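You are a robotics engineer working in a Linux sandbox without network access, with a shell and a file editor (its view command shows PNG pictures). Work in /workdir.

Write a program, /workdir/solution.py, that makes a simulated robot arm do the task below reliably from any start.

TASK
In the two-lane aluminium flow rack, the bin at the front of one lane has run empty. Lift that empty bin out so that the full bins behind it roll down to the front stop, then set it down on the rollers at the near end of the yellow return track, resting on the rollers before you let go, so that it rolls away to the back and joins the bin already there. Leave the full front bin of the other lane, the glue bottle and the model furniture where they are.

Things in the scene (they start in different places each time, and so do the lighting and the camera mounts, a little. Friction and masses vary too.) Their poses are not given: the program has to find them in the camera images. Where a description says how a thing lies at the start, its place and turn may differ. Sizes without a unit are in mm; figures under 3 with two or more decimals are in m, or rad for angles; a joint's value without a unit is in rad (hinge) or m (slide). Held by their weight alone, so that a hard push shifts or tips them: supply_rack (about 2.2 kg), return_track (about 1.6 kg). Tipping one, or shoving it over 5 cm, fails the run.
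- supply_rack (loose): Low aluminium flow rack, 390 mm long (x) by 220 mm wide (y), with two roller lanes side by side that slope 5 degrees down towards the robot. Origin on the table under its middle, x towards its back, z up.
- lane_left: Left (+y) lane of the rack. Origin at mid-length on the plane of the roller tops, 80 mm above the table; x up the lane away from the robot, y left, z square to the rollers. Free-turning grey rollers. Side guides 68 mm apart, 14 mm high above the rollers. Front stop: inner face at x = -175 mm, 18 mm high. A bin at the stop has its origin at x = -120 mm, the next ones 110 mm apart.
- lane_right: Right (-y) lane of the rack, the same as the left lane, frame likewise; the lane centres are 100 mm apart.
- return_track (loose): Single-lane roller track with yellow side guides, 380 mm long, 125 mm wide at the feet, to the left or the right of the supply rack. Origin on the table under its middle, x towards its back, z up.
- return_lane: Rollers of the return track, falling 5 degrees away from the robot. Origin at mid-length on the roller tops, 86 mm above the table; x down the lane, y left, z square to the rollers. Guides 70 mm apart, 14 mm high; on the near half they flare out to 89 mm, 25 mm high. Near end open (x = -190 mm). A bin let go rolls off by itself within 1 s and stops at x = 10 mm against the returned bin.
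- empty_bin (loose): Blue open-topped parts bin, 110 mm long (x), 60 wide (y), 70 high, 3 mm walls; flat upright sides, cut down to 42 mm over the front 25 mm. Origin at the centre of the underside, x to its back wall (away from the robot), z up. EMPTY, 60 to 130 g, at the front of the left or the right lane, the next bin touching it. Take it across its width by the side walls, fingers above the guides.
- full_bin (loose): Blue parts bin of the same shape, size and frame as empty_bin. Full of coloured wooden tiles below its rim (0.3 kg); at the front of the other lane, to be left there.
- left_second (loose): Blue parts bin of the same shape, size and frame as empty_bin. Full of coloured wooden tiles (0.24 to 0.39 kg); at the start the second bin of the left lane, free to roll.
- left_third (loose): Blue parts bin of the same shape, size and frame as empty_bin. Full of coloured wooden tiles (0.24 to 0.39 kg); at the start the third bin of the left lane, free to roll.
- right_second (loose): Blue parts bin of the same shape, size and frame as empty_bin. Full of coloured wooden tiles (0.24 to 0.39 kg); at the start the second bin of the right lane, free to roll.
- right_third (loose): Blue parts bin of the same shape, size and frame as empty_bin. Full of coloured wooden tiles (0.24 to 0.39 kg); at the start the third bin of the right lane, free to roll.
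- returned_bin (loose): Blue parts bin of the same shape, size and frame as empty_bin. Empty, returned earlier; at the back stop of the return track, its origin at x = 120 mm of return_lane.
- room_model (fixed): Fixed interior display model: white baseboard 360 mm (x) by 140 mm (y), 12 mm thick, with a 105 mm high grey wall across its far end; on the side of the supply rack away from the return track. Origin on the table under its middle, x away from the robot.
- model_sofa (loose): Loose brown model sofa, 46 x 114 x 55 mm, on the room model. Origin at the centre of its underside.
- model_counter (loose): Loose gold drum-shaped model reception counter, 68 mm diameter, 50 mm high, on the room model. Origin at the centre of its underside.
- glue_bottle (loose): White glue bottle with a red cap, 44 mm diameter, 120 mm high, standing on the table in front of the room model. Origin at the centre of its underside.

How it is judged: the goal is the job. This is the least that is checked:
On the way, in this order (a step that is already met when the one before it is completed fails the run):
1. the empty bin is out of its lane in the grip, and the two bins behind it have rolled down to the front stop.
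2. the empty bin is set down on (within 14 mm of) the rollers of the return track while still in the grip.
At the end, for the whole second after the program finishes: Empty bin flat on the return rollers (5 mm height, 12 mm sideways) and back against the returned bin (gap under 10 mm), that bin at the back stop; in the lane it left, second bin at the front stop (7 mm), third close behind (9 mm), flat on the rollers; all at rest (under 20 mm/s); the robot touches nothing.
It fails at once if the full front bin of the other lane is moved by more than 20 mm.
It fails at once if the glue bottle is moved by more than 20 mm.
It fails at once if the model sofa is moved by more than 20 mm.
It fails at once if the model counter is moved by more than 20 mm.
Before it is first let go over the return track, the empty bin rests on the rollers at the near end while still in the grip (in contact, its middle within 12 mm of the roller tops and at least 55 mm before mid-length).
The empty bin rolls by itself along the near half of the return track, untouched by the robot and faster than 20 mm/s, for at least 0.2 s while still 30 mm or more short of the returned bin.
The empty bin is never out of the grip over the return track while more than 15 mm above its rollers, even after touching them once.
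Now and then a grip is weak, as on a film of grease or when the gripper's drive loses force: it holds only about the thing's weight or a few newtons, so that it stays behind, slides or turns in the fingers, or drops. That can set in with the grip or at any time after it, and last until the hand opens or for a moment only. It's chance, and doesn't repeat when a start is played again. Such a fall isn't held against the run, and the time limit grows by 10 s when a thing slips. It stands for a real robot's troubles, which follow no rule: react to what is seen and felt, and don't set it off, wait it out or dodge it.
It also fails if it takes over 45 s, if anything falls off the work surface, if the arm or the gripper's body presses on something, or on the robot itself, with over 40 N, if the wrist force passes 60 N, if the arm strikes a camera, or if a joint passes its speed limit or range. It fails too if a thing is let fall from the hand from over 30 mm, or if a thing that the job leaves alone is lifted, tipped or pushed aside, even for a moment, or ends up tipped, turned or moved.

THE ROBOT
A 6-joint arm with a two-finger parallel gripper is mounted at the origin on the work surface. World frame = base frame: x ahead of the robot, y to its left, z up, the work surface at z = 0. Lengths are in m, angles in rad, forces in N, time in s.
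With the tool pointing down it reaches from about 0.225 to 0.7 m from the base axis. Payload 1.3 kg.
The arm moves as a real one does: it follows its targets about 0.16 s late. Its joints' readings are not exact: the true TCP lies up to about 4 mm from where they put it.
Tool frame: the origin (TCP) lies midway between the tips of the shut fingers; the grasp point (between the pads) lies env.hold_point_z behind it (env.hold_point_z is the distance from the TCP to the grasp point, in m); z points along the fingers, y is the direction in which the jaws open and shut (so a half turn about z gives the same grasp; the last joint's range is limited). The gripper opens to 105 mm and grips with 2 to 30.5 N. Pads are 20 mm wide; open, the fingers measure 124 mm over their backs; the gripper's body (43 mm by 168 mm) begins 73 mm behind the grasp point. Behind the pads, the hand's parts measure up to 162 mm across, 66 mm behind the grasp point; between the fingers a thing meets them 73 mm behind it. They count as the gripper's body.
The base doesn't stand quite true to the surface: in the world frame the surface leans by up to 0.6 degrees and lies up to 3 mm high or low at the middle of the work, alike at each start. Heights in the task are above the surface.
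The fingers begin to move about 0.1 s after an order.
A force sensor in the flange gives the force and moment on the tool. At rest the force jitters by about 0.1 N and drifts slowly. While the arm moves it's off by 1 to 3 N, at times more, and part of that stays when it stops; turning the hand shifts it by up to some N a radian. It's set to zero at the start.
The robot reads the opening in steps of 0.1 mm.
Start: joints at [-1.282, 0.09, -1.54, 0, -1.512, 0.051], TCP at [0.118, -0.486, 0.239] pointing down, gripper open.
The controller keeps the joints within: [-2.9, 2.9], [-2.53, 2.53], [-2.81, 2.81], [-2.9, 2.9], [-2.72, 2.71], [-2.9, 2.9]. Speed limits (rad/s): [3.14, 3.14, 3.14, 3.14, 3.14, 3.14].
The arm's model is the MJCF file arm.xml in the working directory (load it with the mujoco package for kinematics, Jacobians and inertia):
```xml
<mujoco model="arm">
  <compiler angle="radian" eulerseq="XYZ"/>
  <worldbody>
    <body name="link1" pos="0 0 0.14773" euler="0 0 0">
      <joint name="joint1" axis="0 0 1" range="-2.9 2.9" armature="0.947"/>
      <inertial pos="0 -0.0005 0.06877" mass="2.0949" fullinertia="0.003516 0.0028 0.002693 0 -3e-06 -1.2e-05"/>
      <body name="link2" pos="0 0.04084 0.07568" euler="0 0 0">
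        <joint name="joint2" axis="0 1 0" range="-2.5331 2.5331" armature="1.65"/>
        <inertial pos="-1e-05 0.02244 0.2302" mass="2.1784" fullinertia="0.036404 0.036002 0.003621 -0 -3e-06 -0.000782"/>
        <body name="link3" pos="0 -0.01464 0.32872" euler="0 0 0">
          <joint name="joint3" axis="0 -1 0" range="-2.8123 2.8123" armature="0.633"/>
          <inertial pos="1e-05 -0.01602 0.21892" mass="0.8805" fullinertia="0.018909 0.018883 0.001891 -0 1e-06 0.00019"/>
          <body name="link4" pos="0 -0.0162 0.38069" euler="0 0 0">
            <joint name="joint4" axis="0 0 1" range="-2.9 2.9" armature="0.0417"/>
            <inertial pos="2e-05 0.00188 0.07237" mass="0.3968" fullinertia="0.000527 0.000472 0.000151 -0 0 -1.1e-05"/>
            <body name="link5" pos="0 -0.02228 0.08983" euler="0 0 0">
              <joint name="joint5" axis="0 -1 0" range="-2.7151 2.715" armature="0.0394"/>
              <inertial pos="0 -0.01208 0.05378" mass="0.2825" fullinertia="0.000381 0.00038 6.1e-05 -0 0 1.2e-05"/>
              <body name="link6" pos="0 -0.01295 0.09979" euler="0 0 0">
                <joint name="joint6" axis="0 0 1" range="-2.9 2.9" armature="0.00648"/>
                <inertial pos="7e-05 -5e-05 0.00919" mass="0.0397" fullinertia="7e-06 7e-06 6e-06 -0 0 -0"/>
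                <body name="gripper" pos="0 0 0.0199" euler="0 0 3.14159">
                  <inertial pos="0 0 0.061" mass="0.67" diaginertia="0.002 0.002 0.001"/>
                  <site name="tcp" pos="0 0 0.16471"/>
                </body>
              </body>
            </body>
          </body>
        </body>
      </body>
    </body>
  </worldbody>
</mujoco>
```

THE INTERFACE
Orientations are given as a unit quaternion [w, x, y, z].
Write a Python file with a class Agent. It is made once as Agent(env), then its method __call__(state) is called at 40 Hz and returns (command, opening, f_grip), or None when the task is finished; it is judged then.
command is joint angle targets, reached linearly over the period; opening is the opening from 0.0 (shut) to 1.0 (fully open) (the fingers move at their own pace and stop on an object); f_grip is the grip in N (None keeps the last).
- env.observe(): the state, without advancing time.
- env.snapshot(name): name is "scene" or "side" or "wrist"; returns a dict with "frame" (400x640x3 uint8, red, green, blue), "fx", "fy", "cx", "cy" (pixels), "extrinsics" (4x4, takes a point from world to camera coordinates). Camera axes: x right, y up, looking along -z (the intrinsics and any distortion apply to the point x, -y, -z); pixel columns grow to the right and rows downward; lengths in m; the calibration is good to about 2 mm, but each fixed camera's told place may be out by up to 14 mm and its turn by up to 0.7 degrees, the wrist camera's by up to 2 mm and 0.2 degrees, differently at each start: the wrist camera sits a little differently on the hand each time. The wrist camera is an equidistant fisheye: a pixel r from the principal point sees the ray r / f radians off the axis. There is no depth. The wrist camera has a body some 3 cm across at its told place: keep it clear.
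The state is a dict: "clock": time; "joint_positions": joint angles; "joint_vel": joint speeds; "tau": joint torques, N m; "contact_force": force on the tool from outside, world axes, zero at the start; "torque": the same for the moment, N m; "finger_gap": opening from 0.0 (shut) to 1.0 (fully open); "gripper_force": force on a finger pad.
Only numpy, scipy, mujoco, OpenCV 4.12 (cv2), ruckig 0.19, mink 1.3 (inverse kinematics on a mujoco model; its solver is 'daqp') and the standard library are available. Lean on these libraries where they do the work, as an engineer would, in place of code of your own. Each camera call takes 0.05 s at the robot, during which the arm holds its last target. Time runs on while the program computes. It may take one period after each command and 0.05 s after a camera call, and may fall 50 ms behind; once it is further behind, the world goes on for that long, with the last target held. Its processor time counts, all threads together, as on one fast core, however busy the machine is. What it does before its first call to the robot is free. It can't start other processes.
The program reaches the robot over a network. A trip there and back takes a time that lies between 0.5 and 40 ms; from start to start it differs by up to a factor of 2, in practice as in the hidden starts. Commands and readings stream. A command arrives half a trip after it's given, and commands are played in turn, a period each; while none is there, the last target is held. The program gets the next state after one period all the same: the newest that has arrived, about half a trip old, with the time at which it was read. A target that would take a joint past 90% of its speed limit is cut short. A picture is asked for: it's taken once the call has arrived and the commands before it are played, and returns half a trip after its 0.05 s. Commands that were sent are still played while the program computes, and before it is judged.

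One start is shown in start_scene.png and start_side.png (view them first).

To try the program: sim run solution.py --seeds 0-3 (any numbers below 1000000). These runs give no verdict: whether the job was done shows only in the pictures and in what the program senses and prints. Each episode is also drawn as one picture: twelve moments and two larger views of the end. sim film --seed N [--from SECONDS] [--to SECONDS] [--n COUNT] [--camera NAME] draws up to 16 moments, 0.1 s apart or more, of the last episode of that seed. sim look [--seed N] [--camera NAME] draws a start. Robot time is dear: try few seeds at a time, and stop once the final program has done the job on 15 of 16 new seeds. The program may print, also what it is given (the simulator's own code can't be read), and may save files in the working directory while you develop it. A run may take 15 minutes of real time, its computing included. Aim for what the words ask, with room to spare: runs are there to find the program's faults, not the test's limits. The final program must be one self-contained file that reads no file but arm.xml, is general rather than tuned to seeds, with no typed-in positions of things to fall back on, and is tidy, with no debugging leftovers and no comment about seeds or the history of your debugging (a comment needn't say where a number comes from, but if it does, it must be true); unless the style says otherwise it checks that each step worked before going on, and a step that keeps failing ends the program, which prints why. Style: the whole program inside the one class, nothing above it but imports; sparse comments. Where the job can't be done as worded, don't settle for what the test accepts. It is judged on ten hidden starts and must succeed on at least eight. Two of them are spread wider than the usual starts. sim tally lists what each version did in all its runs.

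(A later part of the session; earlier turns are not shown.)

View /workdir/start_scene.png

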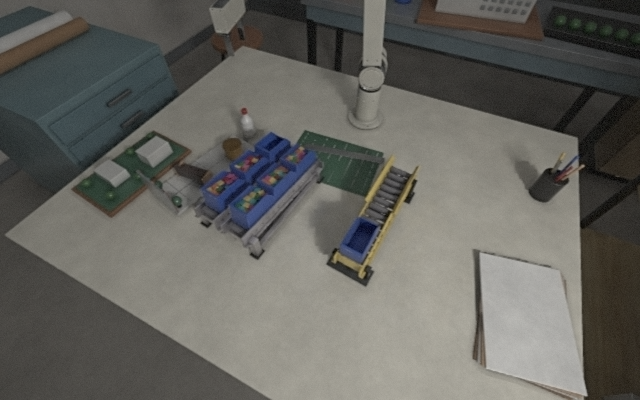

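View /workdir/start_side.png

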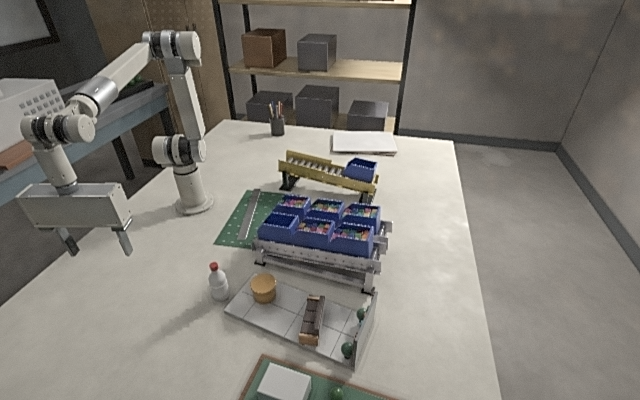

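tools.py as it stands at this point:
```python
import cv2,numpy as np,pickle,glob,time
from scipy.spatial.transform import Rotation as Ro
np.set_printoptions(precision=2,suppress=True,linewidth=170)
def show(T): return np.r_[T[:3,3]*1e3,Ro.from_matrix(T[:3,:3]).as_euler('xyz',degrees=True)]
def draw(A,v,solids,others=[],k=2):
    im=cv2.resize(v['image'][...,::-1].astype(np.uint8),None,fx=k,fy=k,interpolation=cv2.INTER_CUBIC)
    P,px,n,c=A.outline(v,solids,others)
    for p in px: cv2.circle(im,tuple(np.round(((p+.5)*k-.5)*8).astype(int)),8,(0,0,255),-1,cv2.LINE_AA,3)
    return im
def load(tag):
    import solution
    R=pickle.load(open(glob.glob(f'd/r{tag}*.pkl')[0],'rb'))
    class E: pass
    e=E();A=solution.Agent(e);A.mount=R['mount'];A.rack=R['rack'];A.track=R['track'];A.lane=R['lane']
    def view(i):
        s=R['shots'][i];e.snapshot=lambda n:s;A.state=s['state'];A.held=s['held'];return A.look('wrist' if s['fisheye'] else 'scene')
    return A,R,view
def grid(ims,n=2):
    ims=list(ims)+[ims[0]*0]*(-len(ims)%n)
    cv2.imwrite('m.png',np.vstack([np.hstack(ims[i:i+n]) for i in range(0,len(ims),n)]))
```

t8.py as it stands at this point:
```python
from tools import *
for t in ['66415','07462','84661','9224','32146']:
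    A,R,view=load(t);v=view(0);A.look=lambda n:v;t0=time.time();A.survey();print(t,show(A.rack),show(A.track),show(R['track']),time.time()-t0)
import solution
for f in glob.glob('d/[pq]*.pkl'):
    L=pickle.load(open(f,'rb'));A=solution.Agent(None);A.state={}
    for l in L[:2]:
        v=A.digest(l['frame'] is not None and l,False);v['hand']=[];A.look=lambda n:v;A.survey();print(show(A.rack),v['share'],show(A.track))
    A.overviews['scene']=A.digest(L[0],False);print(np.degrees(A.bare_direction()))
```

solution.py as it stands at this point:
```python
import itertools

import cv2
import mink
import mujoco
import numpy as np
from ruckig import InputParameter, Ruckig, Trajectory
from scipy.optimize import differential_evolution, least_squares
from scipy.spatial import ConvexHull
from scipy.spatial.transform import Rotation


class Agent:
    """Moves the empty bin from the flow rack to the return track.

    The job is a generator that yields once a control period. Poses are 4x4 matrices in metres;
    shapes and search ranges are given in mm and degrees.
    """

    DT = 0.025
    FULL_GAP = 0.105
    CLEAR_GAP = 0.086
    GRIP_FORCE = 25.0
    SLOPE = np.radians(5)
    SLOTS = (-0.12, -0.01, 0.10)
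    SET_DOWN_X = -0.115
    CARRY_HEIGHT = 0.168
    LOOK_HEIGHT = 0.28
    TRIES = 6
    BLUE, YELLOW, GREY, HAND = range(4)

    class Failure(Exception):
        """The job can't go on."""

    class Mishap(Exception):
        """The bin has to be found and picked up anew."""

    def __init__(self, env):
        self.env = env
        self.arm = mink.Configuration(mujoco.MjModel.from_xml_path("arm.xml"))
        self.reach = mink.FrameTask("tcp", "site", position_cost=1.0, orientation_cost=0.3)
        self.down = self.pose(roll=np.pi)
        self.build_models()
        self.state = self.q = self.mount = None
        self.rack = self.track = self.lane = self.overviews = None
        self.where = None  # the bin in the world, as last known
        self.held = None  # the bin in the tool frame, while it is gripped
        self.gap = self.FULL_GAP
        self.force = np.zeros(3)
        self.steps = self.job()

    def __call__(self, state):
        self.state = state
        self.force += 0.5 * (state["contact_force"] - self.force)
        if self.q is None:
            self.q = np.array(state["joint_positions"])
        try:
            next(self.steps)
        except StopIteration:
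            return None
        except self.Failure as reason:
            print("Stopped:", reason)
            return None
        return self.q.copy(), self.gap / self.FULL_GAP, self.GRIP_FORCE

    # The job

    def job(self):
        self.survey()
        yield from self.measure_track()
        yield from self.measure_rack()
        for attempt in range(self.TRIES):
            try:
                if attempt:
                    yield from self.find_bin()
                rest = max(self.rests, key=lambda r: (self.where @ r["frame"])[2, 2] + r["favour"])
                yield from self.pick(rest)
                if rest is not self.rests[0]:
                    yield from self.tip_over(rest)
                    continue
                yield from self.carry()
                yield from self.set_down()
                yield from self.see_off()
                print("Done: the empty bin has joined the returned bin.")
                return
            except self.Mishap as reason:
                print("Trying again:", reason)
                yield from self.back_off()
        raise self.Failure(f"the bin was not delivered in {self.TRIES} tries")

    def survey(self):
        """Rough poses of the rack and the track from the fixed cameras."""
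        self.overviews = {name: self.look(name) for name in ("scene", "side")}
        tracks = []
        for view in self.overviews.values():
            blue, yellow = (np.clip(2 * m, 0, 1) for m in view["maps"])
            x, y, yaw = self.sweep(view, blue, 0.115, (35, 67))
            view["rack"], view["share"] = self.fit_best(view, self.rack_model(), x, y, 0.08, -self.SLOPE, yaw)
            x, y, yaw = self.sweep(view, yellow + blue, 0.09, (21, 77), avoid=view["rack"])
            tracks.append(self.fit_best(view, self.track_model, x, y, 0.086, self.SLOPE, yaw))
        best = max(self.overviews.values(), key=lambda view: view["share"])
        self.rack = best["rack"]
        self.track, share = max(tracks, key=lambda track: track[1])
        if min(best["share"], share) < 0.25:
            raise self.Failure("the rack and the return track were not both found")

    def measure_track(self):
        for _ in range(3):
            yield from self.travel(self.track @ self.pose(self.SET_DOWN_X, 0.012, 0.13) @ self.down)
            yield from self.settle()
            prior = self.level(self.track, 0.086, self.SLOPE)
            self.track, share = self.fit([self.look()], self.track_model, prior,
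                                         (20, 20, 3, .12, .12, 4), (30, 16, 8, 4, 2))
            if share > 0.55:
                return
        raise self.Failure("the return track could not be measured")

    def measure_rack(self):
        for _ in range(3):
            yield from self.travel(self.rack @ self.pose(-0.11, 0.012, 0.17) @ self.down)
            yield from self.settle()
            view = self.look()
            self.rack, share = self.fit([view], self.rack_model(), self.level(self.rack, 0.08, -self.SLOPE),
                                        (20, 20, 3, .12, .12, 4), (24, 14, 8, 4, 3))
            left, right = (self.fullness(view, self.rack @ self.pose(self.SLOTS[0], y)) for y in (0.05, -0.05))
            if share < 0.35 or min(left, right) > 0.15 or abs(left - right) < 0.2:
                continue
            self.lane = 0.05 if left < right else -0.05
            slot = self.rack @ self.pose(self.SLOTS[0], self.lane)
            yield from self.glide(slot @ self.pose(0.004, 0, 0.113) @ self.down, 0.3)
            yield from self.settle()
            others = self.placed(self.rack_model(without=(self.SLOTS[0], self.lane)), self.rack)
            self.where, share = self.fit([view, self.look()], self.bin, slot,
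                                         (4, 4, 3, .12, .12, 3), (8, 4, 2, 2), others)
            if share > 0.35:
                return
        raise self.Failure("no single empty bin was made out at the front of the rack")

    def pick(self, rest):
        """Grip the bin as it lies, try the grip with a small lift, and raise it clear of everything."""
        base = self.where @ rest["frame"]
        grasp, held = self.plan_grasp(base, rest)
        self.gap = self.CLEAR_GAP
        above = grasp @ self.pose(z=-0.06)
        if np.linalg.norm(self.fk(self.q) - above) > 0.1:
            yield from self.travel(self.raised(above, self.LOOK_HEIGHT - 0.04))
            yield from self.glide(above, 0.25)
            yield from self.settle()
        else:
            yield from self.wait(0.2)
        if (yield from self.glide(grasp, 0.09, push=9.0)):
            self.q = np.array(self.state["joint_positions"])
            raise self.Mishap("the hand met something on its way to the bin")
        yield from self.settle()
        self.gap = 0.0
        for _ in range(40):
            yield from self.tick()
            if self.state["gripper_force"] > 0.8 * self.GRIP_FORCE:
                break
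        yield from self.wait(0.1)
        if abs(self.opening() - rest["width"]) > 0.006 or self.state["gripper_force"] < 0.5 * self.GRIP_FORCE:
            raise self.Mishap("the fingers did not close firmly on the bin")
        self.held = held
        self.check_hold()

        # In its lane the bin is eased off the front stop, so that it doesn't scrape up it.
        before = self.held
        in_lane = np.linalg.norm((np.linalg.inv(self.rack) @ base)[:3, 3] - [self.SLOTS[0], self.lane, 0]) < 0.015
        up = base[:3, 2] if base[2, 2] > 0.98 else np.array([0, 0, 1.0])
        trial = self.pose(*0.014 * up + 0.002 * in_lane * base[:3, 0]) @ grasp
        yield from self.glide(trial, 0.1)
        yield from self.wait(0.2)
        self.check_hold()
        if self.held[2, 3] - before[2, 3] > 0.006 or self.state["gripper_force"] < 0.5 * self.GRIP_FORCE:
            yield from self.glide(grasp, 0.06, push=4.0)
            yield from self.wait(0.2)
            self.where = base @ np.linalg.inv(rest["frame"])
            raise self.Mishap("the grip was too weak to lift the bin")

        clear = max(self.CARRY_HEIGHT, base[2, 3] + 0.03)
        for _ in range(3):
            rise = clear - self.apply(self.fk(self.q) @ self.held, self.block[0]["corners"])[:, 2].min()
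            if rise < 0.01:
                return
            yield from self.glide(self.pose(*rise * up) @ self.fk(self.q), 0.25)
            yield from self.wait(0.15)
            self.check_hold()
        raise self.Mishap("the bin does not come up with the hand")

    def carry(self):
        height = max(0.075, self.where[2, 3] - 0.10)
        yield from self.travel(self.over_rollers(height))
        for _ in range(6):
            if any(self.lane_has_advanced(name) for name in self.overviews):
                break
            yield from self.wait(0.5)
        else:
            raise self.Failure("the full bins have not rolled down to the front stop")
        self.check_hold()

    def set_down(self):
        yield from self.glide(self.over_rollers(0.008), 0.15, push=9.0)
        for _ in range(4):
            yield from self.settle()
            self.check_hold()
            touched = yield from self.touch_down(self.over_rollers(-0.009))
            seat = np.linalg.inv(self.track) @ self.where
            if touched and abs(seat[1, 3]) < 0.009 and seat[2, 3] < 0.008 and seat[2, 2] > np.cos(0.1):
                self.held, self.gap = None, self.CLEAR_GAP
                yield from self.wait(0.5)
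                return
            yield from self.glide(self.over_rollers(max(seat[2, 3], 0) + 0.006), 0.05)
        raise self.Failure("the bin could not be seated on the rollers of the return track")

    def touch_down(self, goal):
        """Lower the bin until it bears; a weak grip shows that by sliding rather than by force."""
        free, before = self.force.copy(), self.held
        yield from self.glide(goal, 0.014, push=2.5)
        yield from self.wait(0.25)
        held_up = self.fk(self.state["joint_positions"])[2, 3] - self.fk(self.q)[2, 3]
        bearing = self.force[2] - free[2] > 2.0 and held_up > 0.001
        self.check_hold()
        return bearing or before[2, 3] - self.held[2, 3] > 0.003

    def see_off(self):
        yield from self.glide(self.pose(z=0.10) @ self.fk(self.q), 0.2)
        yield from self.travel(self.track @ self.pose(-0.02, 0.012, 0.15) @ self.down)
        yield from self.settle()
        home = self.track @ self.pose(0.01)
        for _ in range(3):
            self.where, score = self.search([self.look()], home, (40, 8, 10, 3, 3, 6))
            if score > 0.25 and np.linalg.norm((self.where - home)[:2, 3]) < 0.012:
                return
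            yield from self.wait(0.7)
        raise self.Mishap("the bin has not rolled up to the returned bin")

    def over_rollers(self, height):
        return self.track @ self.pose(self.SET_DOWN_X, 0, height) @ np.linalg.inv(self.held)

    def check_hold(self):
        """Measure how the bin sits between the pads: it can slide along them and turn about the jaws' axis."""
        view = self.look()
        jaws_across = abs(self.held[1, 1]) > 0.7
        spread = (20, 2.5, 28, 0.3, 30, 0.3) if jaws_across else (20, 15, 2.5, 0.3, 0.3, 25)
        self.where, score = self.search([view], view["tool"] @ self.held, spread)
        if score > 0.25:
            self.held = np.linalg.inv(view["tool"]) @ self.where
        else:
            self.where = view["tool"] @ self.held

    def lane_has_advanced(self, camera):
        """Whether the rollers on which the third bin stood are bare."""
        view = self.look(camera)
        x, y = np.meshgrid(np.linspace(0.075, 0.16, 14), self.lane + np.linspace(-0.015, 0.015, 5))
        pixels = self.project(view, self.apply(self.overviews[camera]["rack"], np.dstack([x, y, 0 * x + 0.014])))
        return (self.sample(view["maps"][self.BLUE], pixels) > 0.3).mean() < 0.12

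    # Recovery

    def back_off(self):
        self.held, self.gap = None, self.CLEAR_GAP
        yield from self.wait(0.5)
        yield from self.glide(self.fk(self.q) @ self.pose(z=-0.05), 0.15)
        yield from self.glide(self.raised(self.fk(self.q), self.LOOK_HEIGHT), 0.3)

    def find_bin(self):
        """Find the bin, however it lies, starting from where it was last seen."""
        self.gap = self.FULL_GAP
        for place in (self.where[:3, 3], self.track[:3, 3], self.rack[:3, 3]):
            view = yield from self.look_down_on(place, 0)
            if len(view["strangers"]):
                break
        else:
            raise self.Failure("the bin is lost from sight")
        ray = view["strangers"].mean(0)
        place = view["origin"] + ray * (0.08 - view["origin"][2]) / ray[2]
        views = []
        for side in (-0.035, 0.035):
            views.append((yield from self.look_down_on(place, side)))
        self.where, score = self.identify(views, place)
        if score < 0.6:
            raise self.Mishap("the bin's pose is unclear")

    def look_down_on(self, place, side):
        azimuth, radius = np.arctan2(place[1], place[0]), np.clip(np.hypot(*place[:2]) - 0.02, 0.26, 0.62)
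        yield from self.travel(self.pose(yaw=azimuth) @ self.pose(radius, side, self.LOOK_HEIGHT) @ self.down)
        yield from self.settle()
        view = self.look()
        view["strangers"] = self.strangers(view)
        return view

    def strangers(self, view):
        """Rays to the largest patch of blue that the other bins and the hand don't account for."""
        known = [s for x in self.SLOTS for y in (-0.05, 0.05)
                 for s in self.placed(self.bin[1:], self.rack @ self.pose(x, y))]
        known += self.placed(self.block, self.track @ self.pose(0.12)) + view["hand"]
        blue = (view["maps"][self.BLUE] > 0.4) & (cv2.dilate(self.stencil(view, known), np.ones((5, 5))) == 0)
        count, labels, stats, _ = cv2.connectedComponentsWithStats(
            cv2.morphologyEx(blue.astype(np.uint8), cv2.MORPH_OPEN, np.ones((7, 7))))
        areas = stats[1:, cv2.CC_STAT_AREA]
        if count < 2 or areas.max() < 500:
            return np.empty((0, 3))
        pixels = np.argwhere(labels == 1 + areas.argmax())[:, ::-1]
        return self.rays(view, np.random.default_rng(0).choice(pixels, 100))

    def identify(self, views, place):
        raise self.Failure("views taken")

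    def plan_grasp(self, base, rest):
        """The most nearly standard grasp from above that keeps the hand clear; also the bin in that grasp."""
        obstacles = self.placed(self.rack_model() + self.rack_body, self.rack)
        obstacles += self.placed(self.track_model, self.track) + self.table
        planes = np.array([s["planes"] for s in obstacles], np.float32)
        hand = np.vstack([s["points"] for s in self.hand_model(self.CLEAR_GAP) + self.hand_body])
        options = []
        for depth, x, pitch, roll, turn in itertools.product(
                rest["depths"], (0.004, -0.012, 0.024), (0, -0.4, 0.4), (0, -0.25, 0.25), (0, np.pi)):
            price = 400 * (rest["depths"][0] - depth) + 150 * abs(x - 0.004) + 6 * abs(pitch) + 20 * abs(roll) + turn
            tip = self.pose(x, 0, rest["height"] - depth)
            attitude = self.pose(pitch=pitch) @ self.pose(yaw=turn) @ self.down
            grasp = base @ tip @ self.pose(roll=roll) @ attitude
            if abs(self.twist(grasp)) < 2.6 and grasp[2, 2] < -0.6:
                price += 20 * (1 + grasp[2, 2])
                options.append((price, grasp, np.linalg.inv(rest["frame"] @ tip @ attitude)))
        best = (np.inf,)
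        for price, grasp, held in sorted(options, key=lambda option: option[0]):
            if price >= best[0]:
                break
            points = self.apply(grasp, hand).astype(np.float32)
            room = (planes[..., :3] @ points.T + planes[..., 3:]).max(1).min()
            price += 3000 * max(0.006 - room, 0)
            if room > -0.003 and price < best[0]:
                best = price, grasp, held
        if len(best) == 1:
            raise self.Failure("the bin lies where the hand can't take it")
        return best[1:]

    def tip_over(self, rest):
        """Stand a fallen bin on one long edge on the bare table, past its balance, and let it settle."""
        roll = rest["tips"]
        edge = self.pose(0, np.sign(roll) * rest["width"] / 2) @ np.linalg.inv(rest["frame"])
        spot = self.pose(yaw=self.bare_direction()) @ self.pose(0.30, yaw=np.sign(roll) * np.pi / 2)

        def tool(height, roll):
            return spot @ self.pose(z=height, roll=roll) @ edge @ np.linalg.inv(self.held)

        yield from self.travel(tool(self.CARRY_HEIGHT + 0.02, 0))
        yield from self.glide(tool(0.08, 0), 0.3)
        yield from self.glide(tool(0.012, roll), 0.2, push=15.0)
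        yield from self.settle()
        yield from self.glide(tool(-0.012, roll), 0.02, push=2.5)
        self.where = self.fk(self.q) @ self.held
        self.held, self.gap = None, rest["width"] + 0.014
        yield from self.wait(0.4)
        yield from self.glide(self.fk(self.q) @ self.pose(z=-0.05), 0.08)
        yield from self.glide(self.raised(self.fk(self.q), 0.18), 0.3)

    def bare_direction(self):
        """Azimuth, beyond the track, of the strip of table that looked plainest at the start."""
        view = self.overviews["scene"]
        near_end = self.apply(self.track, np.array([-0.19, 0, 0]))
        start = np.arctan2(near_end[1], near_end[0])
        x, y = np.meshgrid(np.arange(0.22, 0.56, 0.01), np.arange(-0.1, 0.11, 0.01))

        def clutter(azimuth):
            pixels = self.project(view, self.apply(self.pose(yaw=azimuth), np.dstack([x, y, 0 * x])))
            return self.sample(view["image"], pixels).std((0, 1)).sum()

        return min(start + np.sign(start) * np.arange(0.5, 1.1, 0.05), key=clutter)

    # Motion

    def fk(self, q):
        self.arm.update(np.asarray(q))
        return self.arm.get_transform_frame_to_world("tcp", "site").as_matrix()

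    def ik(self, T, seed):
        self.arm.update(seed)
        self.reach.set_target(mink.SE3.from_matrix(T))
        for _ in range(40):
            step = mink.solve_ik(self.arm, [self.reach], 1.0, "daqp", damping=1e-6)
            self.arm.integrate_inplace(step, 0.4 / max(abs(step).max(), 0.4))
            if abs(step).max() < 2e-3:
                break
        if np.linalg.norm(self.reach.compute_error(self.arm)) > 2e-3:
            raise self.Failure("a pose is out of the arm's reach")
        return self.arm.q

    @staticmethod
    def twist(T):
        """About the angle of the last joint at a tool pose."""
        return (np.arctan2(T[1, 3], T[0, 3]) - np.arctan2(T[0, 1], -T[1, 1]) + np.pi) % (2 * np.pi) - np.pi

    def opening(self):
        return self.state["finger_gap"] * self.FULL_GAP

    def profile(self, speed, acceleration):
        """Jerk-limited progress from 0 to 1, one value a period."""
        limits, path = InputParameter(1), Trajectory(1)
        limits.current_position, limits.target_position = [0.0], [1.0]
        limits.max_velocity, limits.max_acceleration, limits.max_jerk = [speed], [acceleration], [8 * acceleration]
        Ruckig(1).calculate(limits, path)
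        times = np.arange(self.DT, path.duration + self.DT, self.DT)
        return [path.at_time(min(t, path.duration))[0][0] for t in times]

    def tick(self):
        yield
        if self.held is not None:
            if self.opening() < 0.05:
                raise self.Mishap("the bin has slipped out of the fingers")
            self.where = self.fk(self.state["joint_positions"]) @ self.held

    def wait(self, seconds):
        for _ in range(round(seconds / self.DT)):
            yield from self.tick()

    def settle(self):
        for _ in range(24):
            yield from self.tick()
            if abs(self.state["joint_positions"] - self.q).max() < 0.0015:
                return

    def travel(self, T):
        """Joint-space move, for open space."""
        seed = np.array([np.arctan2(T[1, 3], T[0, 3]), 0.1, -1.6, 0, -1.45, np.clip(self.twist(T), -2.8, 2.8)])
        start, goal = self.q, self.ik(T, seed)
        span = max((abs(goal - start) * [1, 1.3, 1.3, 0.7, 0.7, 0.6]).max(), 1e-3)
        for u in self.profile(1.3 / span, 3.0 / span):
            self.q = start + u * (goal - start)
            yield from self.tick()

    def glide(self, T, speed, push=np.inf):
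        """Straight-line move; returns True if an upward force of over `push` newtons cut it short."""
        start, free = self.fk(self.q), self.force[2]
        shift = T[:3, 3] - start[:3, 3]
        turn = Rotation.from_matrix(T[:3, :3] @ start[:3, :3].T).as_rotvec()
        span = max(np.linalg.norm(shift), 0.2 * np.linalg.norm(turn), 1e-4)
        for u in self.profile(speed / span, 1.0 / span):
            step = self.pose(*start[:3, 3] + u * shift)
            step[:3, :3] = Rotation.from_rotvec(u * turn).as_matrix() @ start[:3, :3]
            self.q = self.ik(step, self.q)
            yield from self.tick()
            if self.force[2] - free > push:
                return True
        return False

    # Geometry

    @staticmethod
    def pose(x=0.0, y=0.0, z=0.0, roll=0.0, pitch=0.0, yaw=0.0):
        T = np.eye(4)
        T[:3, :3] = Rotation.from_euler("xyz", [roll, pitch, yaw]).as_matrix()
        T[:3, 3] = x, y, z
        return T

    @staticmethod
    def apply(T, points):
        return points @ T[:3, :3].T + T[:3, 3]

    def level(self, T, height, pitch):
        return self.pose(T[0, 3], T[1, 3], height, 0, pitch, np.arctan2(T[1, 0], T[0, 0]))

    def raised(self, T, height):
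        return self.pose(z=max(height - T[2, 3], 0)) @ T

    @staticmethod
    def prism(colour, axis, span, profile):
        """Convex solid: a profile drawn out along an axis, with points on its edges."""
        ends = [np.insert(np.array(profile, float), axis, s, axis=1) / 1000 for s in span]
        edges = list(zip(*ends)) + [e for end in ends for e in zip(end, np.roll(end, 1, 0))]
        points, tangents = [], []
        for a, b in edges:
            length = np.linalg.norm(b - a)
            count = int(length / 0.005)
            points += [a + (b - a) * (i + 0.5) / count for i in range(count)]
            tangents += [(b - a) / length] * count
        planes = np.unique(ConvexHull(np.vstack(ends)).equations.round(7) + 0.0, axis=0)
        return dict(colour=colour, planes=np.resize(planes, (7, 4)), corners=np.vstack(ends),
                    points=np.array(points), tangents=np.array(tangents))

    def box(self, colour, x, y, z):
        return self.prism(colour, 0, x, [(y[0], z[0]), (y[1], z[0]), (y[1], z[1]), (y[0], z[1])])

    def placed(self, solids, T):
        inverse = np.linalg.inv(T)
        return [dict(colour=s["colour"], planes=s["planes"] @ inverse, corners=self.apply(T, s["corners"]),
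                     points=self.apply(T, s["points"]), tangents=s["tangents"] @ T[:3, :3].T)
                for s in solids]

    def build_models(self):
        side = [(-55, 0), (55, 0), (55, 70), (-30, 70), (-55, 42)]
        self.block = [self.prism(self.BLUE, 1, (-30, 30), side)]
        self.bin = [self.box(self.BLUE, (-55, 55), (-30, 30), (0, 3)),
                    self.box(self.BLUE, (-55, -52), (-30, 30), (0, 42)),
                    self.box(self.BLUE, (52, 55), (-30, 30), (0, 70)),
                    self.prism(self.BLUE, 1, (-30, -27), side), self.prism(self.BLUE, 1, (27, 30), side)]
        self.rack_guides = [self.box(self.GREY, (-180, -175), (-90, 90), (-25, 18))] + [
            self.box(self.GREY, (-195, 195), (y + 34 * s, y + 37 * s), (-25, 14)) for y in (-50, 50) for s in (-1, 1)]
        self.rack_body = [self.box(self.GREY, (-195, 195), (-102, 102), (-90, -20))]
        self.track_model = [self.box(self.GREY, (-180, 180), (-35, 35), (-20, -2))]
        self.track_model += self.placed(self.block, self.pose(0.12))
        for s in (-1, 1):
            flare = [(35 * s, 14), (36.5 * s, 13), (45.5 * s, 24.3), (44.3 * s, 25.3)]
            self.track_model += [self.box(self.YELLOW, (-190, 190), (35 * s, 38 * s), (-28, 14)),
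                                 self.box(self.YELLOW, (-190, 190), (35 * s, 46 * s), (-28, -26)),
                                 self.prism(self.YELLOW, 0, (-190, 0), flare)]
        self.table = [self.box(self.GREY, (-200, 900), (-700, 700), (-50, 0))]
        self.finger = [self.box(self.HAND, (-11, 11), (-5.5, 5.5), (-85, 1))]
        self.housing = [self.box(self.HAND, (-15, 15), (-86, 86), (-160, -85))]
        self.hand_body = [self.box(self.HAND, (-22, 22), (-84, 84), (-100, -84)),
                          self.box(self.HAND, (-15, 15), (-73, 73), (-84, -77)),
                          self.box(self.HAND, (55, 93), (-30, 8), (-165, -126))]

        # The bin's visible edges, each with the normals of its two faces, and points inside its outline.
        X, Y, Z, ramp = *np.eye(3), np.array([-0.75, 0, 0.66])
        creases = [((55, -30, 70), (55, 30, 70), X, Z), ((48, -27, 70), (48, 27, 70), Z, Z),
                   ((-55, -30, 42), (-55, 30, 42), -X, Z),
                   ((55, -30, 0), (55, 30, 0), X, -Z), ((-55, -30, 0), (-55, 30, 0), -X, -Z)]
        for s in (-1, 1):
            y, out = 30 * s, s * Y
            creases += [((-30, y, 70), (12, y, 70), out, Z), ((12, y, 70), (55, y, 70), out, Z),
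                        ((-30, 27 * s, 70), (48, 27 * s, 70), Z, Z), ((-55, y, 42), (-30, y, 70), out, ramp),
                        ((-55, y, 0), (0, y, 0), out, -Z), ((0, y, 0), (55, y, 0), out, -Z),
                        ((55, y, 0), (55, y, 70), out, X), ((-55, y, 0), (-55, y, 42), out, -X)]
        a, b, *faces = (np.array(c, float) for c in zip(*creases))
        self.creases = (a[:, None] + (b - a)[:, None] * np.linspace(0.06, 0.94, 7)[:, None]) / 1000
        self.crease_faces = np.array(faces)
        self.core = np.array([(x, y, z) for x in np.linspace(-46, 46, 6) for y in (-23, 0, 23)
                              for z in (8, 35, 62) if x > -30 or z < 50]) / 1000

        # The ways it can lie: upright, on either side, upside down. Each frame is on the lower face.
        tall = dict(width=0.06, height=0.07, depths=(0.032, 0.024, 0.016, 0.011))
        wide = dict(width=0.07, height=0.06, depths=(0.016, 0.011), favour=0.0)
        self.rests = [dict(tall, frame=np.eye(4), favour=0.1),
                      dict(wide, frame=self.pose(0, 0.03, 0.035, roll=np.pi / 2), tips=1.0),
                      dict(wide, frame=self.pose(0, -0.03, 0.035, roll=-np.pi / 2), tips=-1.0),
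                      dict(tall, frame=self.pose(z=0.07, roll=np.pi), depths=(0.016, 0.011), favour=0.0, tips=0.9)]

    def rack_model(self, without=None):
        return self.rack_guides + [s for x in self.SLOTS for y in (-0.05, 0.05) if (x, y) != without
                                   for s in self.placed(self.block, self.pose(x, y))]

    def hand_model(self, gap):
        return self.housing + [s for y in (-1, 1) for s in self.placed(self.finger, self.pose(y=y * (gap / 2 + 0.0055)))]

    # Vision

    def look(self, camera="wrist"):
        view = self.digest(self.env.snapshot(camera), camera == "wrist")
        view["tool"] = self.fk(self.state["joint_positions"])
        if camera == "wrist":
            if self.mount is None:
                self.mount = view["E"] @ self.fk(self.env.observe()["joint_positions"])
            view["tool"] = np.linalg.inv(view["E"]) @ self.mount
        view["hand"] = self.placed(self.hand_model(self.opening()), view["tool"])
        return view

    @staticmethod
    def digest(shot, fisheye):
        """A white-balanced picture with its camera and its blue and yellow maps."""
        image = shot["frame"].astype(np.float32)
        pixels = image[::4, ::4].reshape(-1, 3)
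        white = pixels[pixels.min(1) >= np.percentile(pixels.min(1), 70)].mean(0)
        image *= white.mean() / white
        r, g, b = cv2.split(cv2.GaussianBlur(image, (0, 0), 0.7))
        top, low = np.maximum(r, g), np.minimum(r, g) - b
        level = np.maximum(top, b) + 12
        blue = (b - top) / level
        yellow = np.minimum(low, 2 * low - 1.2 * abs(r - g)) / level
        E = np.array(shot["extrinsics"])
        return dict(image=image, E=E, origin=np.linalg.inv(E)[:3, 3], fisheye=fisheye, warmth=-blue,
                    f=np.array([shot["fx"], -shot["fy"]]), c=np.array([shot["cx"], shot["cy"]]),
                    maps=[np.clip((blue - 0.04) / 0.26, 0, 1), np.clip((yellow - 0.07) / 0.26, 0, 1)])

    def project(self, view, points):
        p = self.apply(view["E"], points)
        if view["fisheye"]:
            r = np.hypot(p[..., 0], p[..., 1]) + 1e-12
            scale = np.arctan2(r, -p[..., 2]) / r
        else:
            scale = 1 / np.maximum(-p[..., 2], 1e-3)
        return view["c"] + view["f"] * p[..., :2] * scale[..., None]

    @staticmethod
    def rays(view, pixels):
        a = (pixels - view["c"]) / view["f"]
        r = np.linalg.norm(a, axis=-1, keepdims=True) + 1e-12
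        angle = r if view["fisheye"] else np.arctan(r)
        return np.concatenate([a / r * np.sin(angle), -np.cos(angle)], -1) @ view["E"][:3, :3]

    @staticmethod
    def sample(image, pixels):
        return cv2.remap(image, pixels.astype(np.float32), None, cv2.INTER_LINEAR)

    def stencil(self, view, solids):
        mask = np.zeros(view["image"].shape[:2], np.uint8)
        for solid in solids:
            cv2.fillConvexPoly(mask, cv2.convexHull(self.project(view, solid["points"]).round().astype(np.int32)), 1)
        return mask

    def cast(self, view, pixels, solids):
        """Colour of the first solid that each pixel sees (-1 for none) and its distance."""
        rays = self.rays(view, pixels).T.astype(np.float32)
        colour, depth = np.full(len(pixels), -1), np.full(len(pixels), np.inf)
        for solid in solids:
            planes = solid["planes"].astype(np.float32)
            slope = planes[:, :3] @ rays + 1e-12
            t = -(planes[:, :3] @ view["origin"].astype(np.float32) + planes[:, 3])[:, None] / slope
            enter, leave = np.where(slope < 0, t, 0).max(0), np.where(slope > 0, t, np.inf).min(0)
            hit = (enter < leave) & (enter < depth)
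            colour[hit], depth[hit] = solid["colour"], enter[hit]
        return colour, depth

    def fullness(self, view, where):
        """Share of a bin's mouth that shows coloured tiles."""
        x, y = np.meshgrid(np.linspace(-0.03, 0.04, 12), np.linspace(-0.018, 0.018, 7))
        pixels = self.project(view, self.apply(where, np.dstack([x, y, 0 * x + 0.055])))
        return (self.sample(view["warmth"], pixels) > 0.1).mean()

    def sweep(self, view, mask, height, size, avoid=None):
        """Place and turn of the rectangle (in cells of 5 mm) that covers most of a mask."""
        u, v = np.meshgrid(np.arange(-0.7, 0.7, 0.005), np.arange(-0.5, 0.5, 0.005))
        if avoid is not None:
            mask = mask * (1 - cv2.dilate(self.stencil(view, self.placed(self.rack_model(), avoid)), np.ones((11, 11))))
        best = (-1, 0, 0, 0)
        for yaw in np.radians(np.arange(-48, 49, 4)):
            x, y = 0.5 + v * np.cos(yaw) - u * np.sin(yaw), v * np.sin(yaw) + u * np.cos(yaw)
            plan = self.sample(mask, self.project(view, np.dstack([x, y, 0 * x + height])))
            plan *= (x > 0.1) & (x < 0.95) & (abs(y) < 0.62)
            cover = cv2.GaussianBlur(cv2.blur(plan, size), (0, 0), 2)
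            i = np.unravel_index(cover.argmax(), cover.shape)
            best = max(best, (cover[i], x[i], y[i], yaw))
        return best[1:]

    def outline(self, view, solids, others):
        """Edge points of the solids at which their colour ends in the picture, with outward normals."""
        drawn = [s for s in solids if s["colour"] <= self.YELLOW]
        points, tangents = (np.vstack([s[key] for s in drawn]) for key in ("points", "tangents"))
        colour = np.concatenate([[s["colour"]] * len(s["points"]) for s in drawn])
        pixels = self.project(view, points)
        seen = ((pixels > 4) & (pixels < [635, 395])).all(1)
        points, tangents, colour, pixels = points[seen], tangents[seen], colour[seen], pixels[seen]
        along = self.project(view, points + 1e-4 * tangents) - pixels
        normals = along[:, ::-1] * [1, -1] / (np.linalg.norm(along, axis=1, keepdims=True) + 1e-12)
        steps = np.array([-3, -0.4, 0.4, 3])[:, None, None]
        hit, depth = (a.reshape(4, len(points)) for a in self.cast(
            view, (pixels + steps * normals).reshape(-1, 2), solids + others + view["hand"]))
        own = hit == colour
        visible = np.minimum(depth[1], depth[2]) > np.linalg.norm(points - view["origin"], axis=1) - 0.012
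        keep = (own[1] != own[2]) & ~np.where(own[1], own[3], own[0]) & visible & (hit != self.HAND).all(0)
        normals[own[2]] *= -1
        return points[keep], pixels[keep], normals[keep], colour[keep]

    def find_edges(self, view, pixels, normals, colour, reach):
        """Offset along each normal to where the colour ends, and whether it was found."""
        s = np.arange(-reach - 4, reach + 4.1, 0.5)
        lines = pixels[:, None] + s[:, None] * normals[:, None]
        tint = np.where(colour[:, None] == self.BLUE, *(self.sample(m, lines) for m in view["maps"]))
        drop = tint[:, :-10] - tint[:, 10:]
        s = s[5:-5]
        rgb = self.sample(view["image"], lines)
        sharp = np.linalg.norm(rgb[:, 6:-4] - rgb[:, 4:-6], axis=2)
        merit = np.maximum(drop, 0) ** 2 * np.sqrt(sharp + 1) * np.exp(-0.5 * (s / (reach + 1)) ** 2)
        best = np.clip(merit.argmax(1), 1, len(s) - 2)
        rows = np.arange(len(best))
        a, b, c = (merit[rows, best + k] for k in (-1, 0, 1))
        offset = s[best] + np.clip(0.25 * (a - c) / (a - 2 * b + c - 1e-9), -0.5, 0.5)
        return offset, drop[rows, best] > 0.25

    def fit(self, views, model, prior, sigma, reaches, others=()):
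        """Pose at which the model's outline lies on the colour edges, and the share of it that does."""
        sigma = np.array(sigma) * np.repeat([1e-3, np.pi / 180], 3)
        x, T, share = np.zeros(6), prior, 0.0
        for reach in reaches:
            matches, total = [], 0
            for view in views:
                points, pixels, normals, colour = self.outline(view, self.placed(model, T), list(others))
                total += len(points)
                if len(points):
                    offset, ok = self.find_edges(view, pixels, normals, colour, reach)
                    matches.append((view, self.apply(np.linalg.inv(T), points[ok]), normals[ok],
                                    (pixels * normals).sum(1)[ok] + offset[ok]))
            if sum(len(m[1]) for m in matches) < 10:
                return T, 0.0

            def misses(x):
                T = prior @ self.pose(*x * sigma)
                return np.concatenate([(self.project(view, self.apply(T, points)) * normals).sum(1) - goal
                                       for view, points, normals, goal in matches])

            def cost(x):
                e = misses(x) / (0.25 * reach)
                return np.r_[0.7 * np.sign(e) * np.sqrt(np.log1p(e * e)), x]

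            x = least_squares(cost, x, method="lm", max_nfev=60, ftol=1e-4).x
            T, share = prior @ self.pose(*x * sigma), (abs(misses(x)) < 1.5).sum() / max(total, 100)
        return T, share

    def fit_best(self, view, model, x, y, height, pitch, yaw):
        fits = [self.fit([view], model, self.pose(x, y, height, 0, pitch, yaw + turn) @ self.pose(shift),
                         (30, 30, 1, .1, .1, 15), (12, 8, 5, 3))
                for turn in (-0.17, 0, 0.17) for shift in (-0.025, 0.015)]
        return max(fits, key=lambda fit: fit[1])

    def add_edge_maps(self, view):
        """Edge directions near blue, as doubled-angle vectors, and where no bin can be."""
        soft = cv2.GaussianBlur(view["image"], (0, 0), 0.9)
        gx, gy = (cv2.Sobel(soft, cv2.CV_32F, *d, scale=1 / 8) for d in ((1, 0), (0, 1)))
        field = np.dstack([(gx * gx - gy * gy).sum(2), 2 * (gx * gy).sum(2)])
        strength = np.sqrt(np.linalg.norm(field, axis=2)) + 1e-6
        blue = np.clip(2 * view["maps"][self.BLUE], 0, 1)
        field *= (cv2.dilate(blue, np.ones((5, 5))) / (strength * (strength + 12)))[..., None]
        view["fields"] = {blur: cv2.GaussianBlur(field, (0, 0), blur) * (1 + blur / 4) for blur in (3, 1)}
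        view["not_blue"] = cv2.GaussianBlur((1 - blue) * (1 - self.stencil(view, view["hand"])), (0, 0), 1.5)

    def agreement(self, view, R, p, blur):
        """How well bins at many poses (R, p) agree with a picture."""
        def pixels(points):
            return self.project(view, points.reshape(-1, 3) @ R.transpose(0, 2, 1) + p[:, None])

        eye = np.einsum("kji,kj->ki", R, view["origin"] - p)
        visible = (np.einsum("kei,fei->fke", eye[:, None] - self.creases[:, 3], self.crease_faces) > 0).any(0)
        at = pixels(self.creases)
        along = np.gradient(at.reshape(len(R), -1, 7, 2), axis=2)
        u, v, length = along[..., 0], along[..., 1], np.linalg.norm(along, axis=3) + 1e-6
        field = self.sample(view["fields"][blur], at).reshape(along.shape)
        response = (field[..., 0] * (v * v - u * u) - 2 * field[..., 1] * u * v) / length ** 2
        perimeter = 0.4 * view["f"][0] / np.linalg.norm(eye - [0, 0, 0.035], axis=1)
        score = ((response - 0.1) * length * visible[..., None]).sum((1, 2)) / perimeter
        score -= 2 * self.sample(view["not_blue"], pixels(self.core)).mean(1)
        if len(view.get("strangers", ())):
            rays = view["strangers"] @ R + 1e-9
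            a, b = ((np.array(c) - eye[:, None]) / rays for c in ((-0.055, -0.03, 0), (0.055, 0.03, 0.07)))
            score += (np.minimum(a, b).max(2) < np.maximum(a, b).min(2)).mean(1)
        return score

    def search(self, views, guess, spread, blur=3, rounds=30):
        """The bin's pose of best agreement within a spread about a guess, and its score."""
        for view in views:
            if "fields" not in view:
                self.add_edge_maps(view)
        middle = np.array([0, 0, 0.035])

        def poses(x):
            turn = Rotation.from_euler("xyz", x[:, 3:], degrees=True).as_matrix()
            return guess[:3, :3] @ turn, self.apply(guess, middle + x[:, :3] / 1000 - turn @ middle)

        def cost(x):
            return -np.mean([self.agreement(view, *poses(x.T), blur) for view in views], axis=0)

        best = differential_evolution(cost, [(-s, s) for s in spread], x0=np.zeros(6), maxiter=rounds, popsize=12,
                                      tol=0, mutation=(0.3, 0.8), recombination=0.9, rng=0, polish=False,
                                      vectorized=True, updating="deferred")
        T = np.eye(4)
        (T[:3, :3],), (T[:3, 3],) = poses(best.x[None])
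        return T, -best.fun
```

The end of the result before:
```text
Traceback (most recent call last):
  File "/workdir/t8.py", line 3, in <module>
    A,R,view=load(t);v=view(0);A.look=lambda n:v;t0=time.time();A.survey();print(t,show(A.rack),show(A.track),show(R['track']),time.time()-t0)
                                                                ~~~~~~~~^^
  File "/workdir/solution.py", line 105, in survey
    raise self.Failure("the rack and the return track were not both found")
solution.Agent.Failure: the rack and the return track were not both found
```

```bash
cd /workdir; cat > t9.py <<'E'
from tools import *
A,R,view=load('66415');v=view(0)
blue, yellow = (np.clip(2 * m, 0, 1) for m in v["maps"])
x, y, yaw = A.sweep(v, blue, 0.115, (35, 67));print(x,y,yaw)
r,s=A.fit_best(v, A.rack_model(), x, y, 0.08, -A.SLOPE, yaw);print(show(r),s)
x, y, yaw = A.sweep(v, yellow + blue, 0.09, (21, 77), avoid=r);print(x,y,yaw)
t,s=A.fit_best(v, A.track_model, x, y, 0.086, A.SLOPE, yaw);print(show(t),s)
grid([draw(A,v,A.placed(A.track_model,t)),cv2.resize(np.dstack([v['maps'][0],v['maps'][1],v['maps'][1]])*255,None,fx=2,fy=2).astype(np.uint8)],1)
E
python t9.py
```

View /workdir/m.png

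```text
0.6050000000000005 0.005000000000000671 0.0
[610.21  -2.55  80.06   0.13  -5.06  -1.86] 0.8739837398373984
0.8052714242299424 0.40627497775352056 0.6981317007977318
[814.12 423.18  84.58   0.18   5.    32.31] 0.11070110701107011
```

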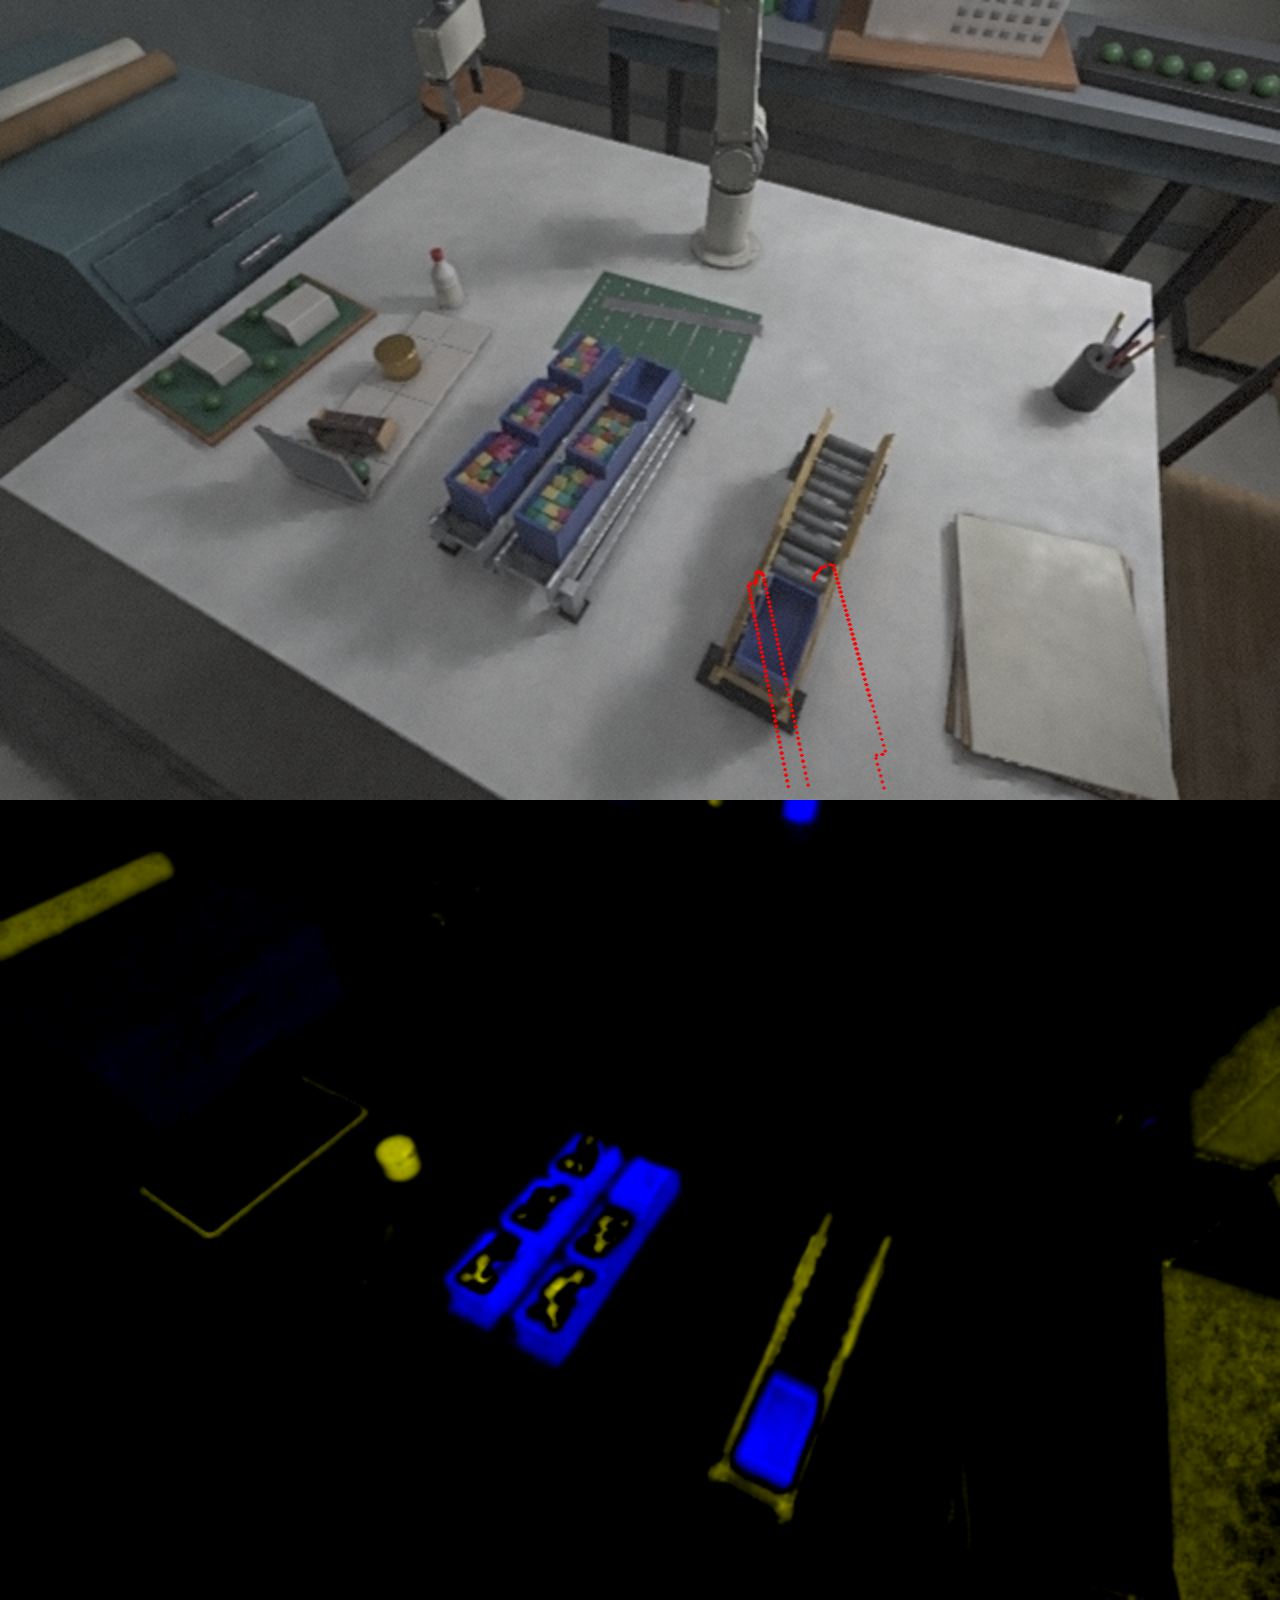

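```bash
cd /workdir; python - <<'E'
s=open('solution.py').read()
a=s.index("    def sweep(");b=s.index("    def outline(")
s=s[:a]+'''    def sweep(self, view, parts):
        """Place and turn on the table at which each part's rectangle best covers that part's mask."""
        cell = 0.005
        u, v = np.meshgrid(np.arange(-0.7, 0.7, cell), np.arange(-0.5, 0.5, cell))
        best = (-1, 0, 0, 0)
        for yaw in np.radians(np.arange(-48, 49, 4)):
            x, y = 0.5 + v * np.cos(yaw) - u * np.sin(yaw), v * np.sin(yaw) + u * np.cos(yaw)
            cover = 1.0 * (x > 0.2) * (x < 0.9) * (abs(y) < 0.62)
            for mask, ahead, height, size in parts:
                points = np.dstack([x + ahead * np.cos(yaw), y + ahead * np.sin(yaw), 0 * x + height])
                plan = cv2.blur(self.sample(mask, self.project(view, points)), [round(s / cell) | 1 for s in size])
                cover *= cv2.GaussianBlur(plan, (0, 0), 2)
            i = np.unravel_index(cover.argmax(), cover.shape)
            best = max(best, (cover[i], x[i], y[i], yaw))
        return best[1:]

'''+s[b:]
s=s.replace("self.sweep(view, blue, 0.115, (35, 67))","self.sweep(view, [(blue, -0.01, 0.115, (0.17, 0.33))])")
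s=s.replace("""            x, y, yaw = self.sweep(view, yellow + blue, 0.09, (21, 77), avoid=view["rack"])
""","""            away = 1 - cv2.dilate(self.stencil(view, self.placed(self.rack_model(), view["rack"])), np.ones((11, 11)))
            x, y, yaw = self.sweep(view, [(yellow * away, 0, 0.09, (0.11, 0.38)), (blue * away, 0.12, 0.11, (0.07, 0.12))])
""")
s=s.replace("""self.pose(x, y, height, 0, pitch, yaw + turn) @ self.pose(shift),
                         (30, 30, 1, .1, .1, 15), (12, 8, 5, 3))
                for turn in (-0.17, 0, 0.17) for shift in (-0.025, 0.015)]""","""self.pose(x, y, height, 0, pitch, yaw + turn),
                         (30, 30, 1, .1, .1, 15), (12, 8, 5, 3)) for turn in (-0.15, 0, 0.15)]""")
open('solution.py','w').write(s)
E
python t8.py
```

```text
66415 [609.95  -2.95  79.32   0.13  -5.05  -1.85] [602.66 333.83  85.72   0.81   4.92  -2.42] [ 673.93 -477.32   82.45    0.57    4.97  -41.44] 0.5051114559173584
07462 [604.03  79.95  78.04   0.99  -4.97   1.33] [ 620.34 -231.26   84.05   -0.13    4.99   -5.62] [ 618.67 -236.29   85.94    0.03    4.99   -6.01] 0.486438512802124
84661 [621.93 -47.12  80.26  -0.1   -5.    -6.99] [ 577.72 -361.59   85.9    -0.38    5.01   -4.68] [ 587.9  -356.39   84.67    0.      4.96   -5.81] 0.48140907287597656
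9224 [545.29  80.56  80.36   0.06  -4.97  -8.77] [ 501.35 -180.11   86.37   -0.73    4.95    3.66] [ 515.51 -177.65   85.93    0.06    4.94    3.21] 0.4673614501953125
32146 [ 538.91 -101.68   78.72   -0.1    -5.07    4.96] [486.06 255.6   86.11   0.62   4.94   6.93] [492.93 250.5   81.93   0.1    4.96   6.27] 0.5055627822875977
[563.78  80.12  77.65   0.01  -5.05   8.06] 0.6775510204081633 [ 529.13 -299.74   84.11    0.66    4.94   -1.55]
[562.68  -1.14  79.    -0.24  -5.04   6.08] 0.6962025316455697 [ 520.17 -318.78   84.11    0.89    4.87   -2.21]
-86.23135364753509
[545.29  80.56  80.36   0.06  -4.97  -8.77] 0.9032258064516129 [ 501.35 -180.11   86.37   -0.73    4.95    3.66]
[554.26  76.88  79.27   0.29  -5.    -7.4 ] 0.8766233766233766 [ 509.51 -180.48   85.19   -0.46    4.96    2.9 ]
-90.8323657065843
```

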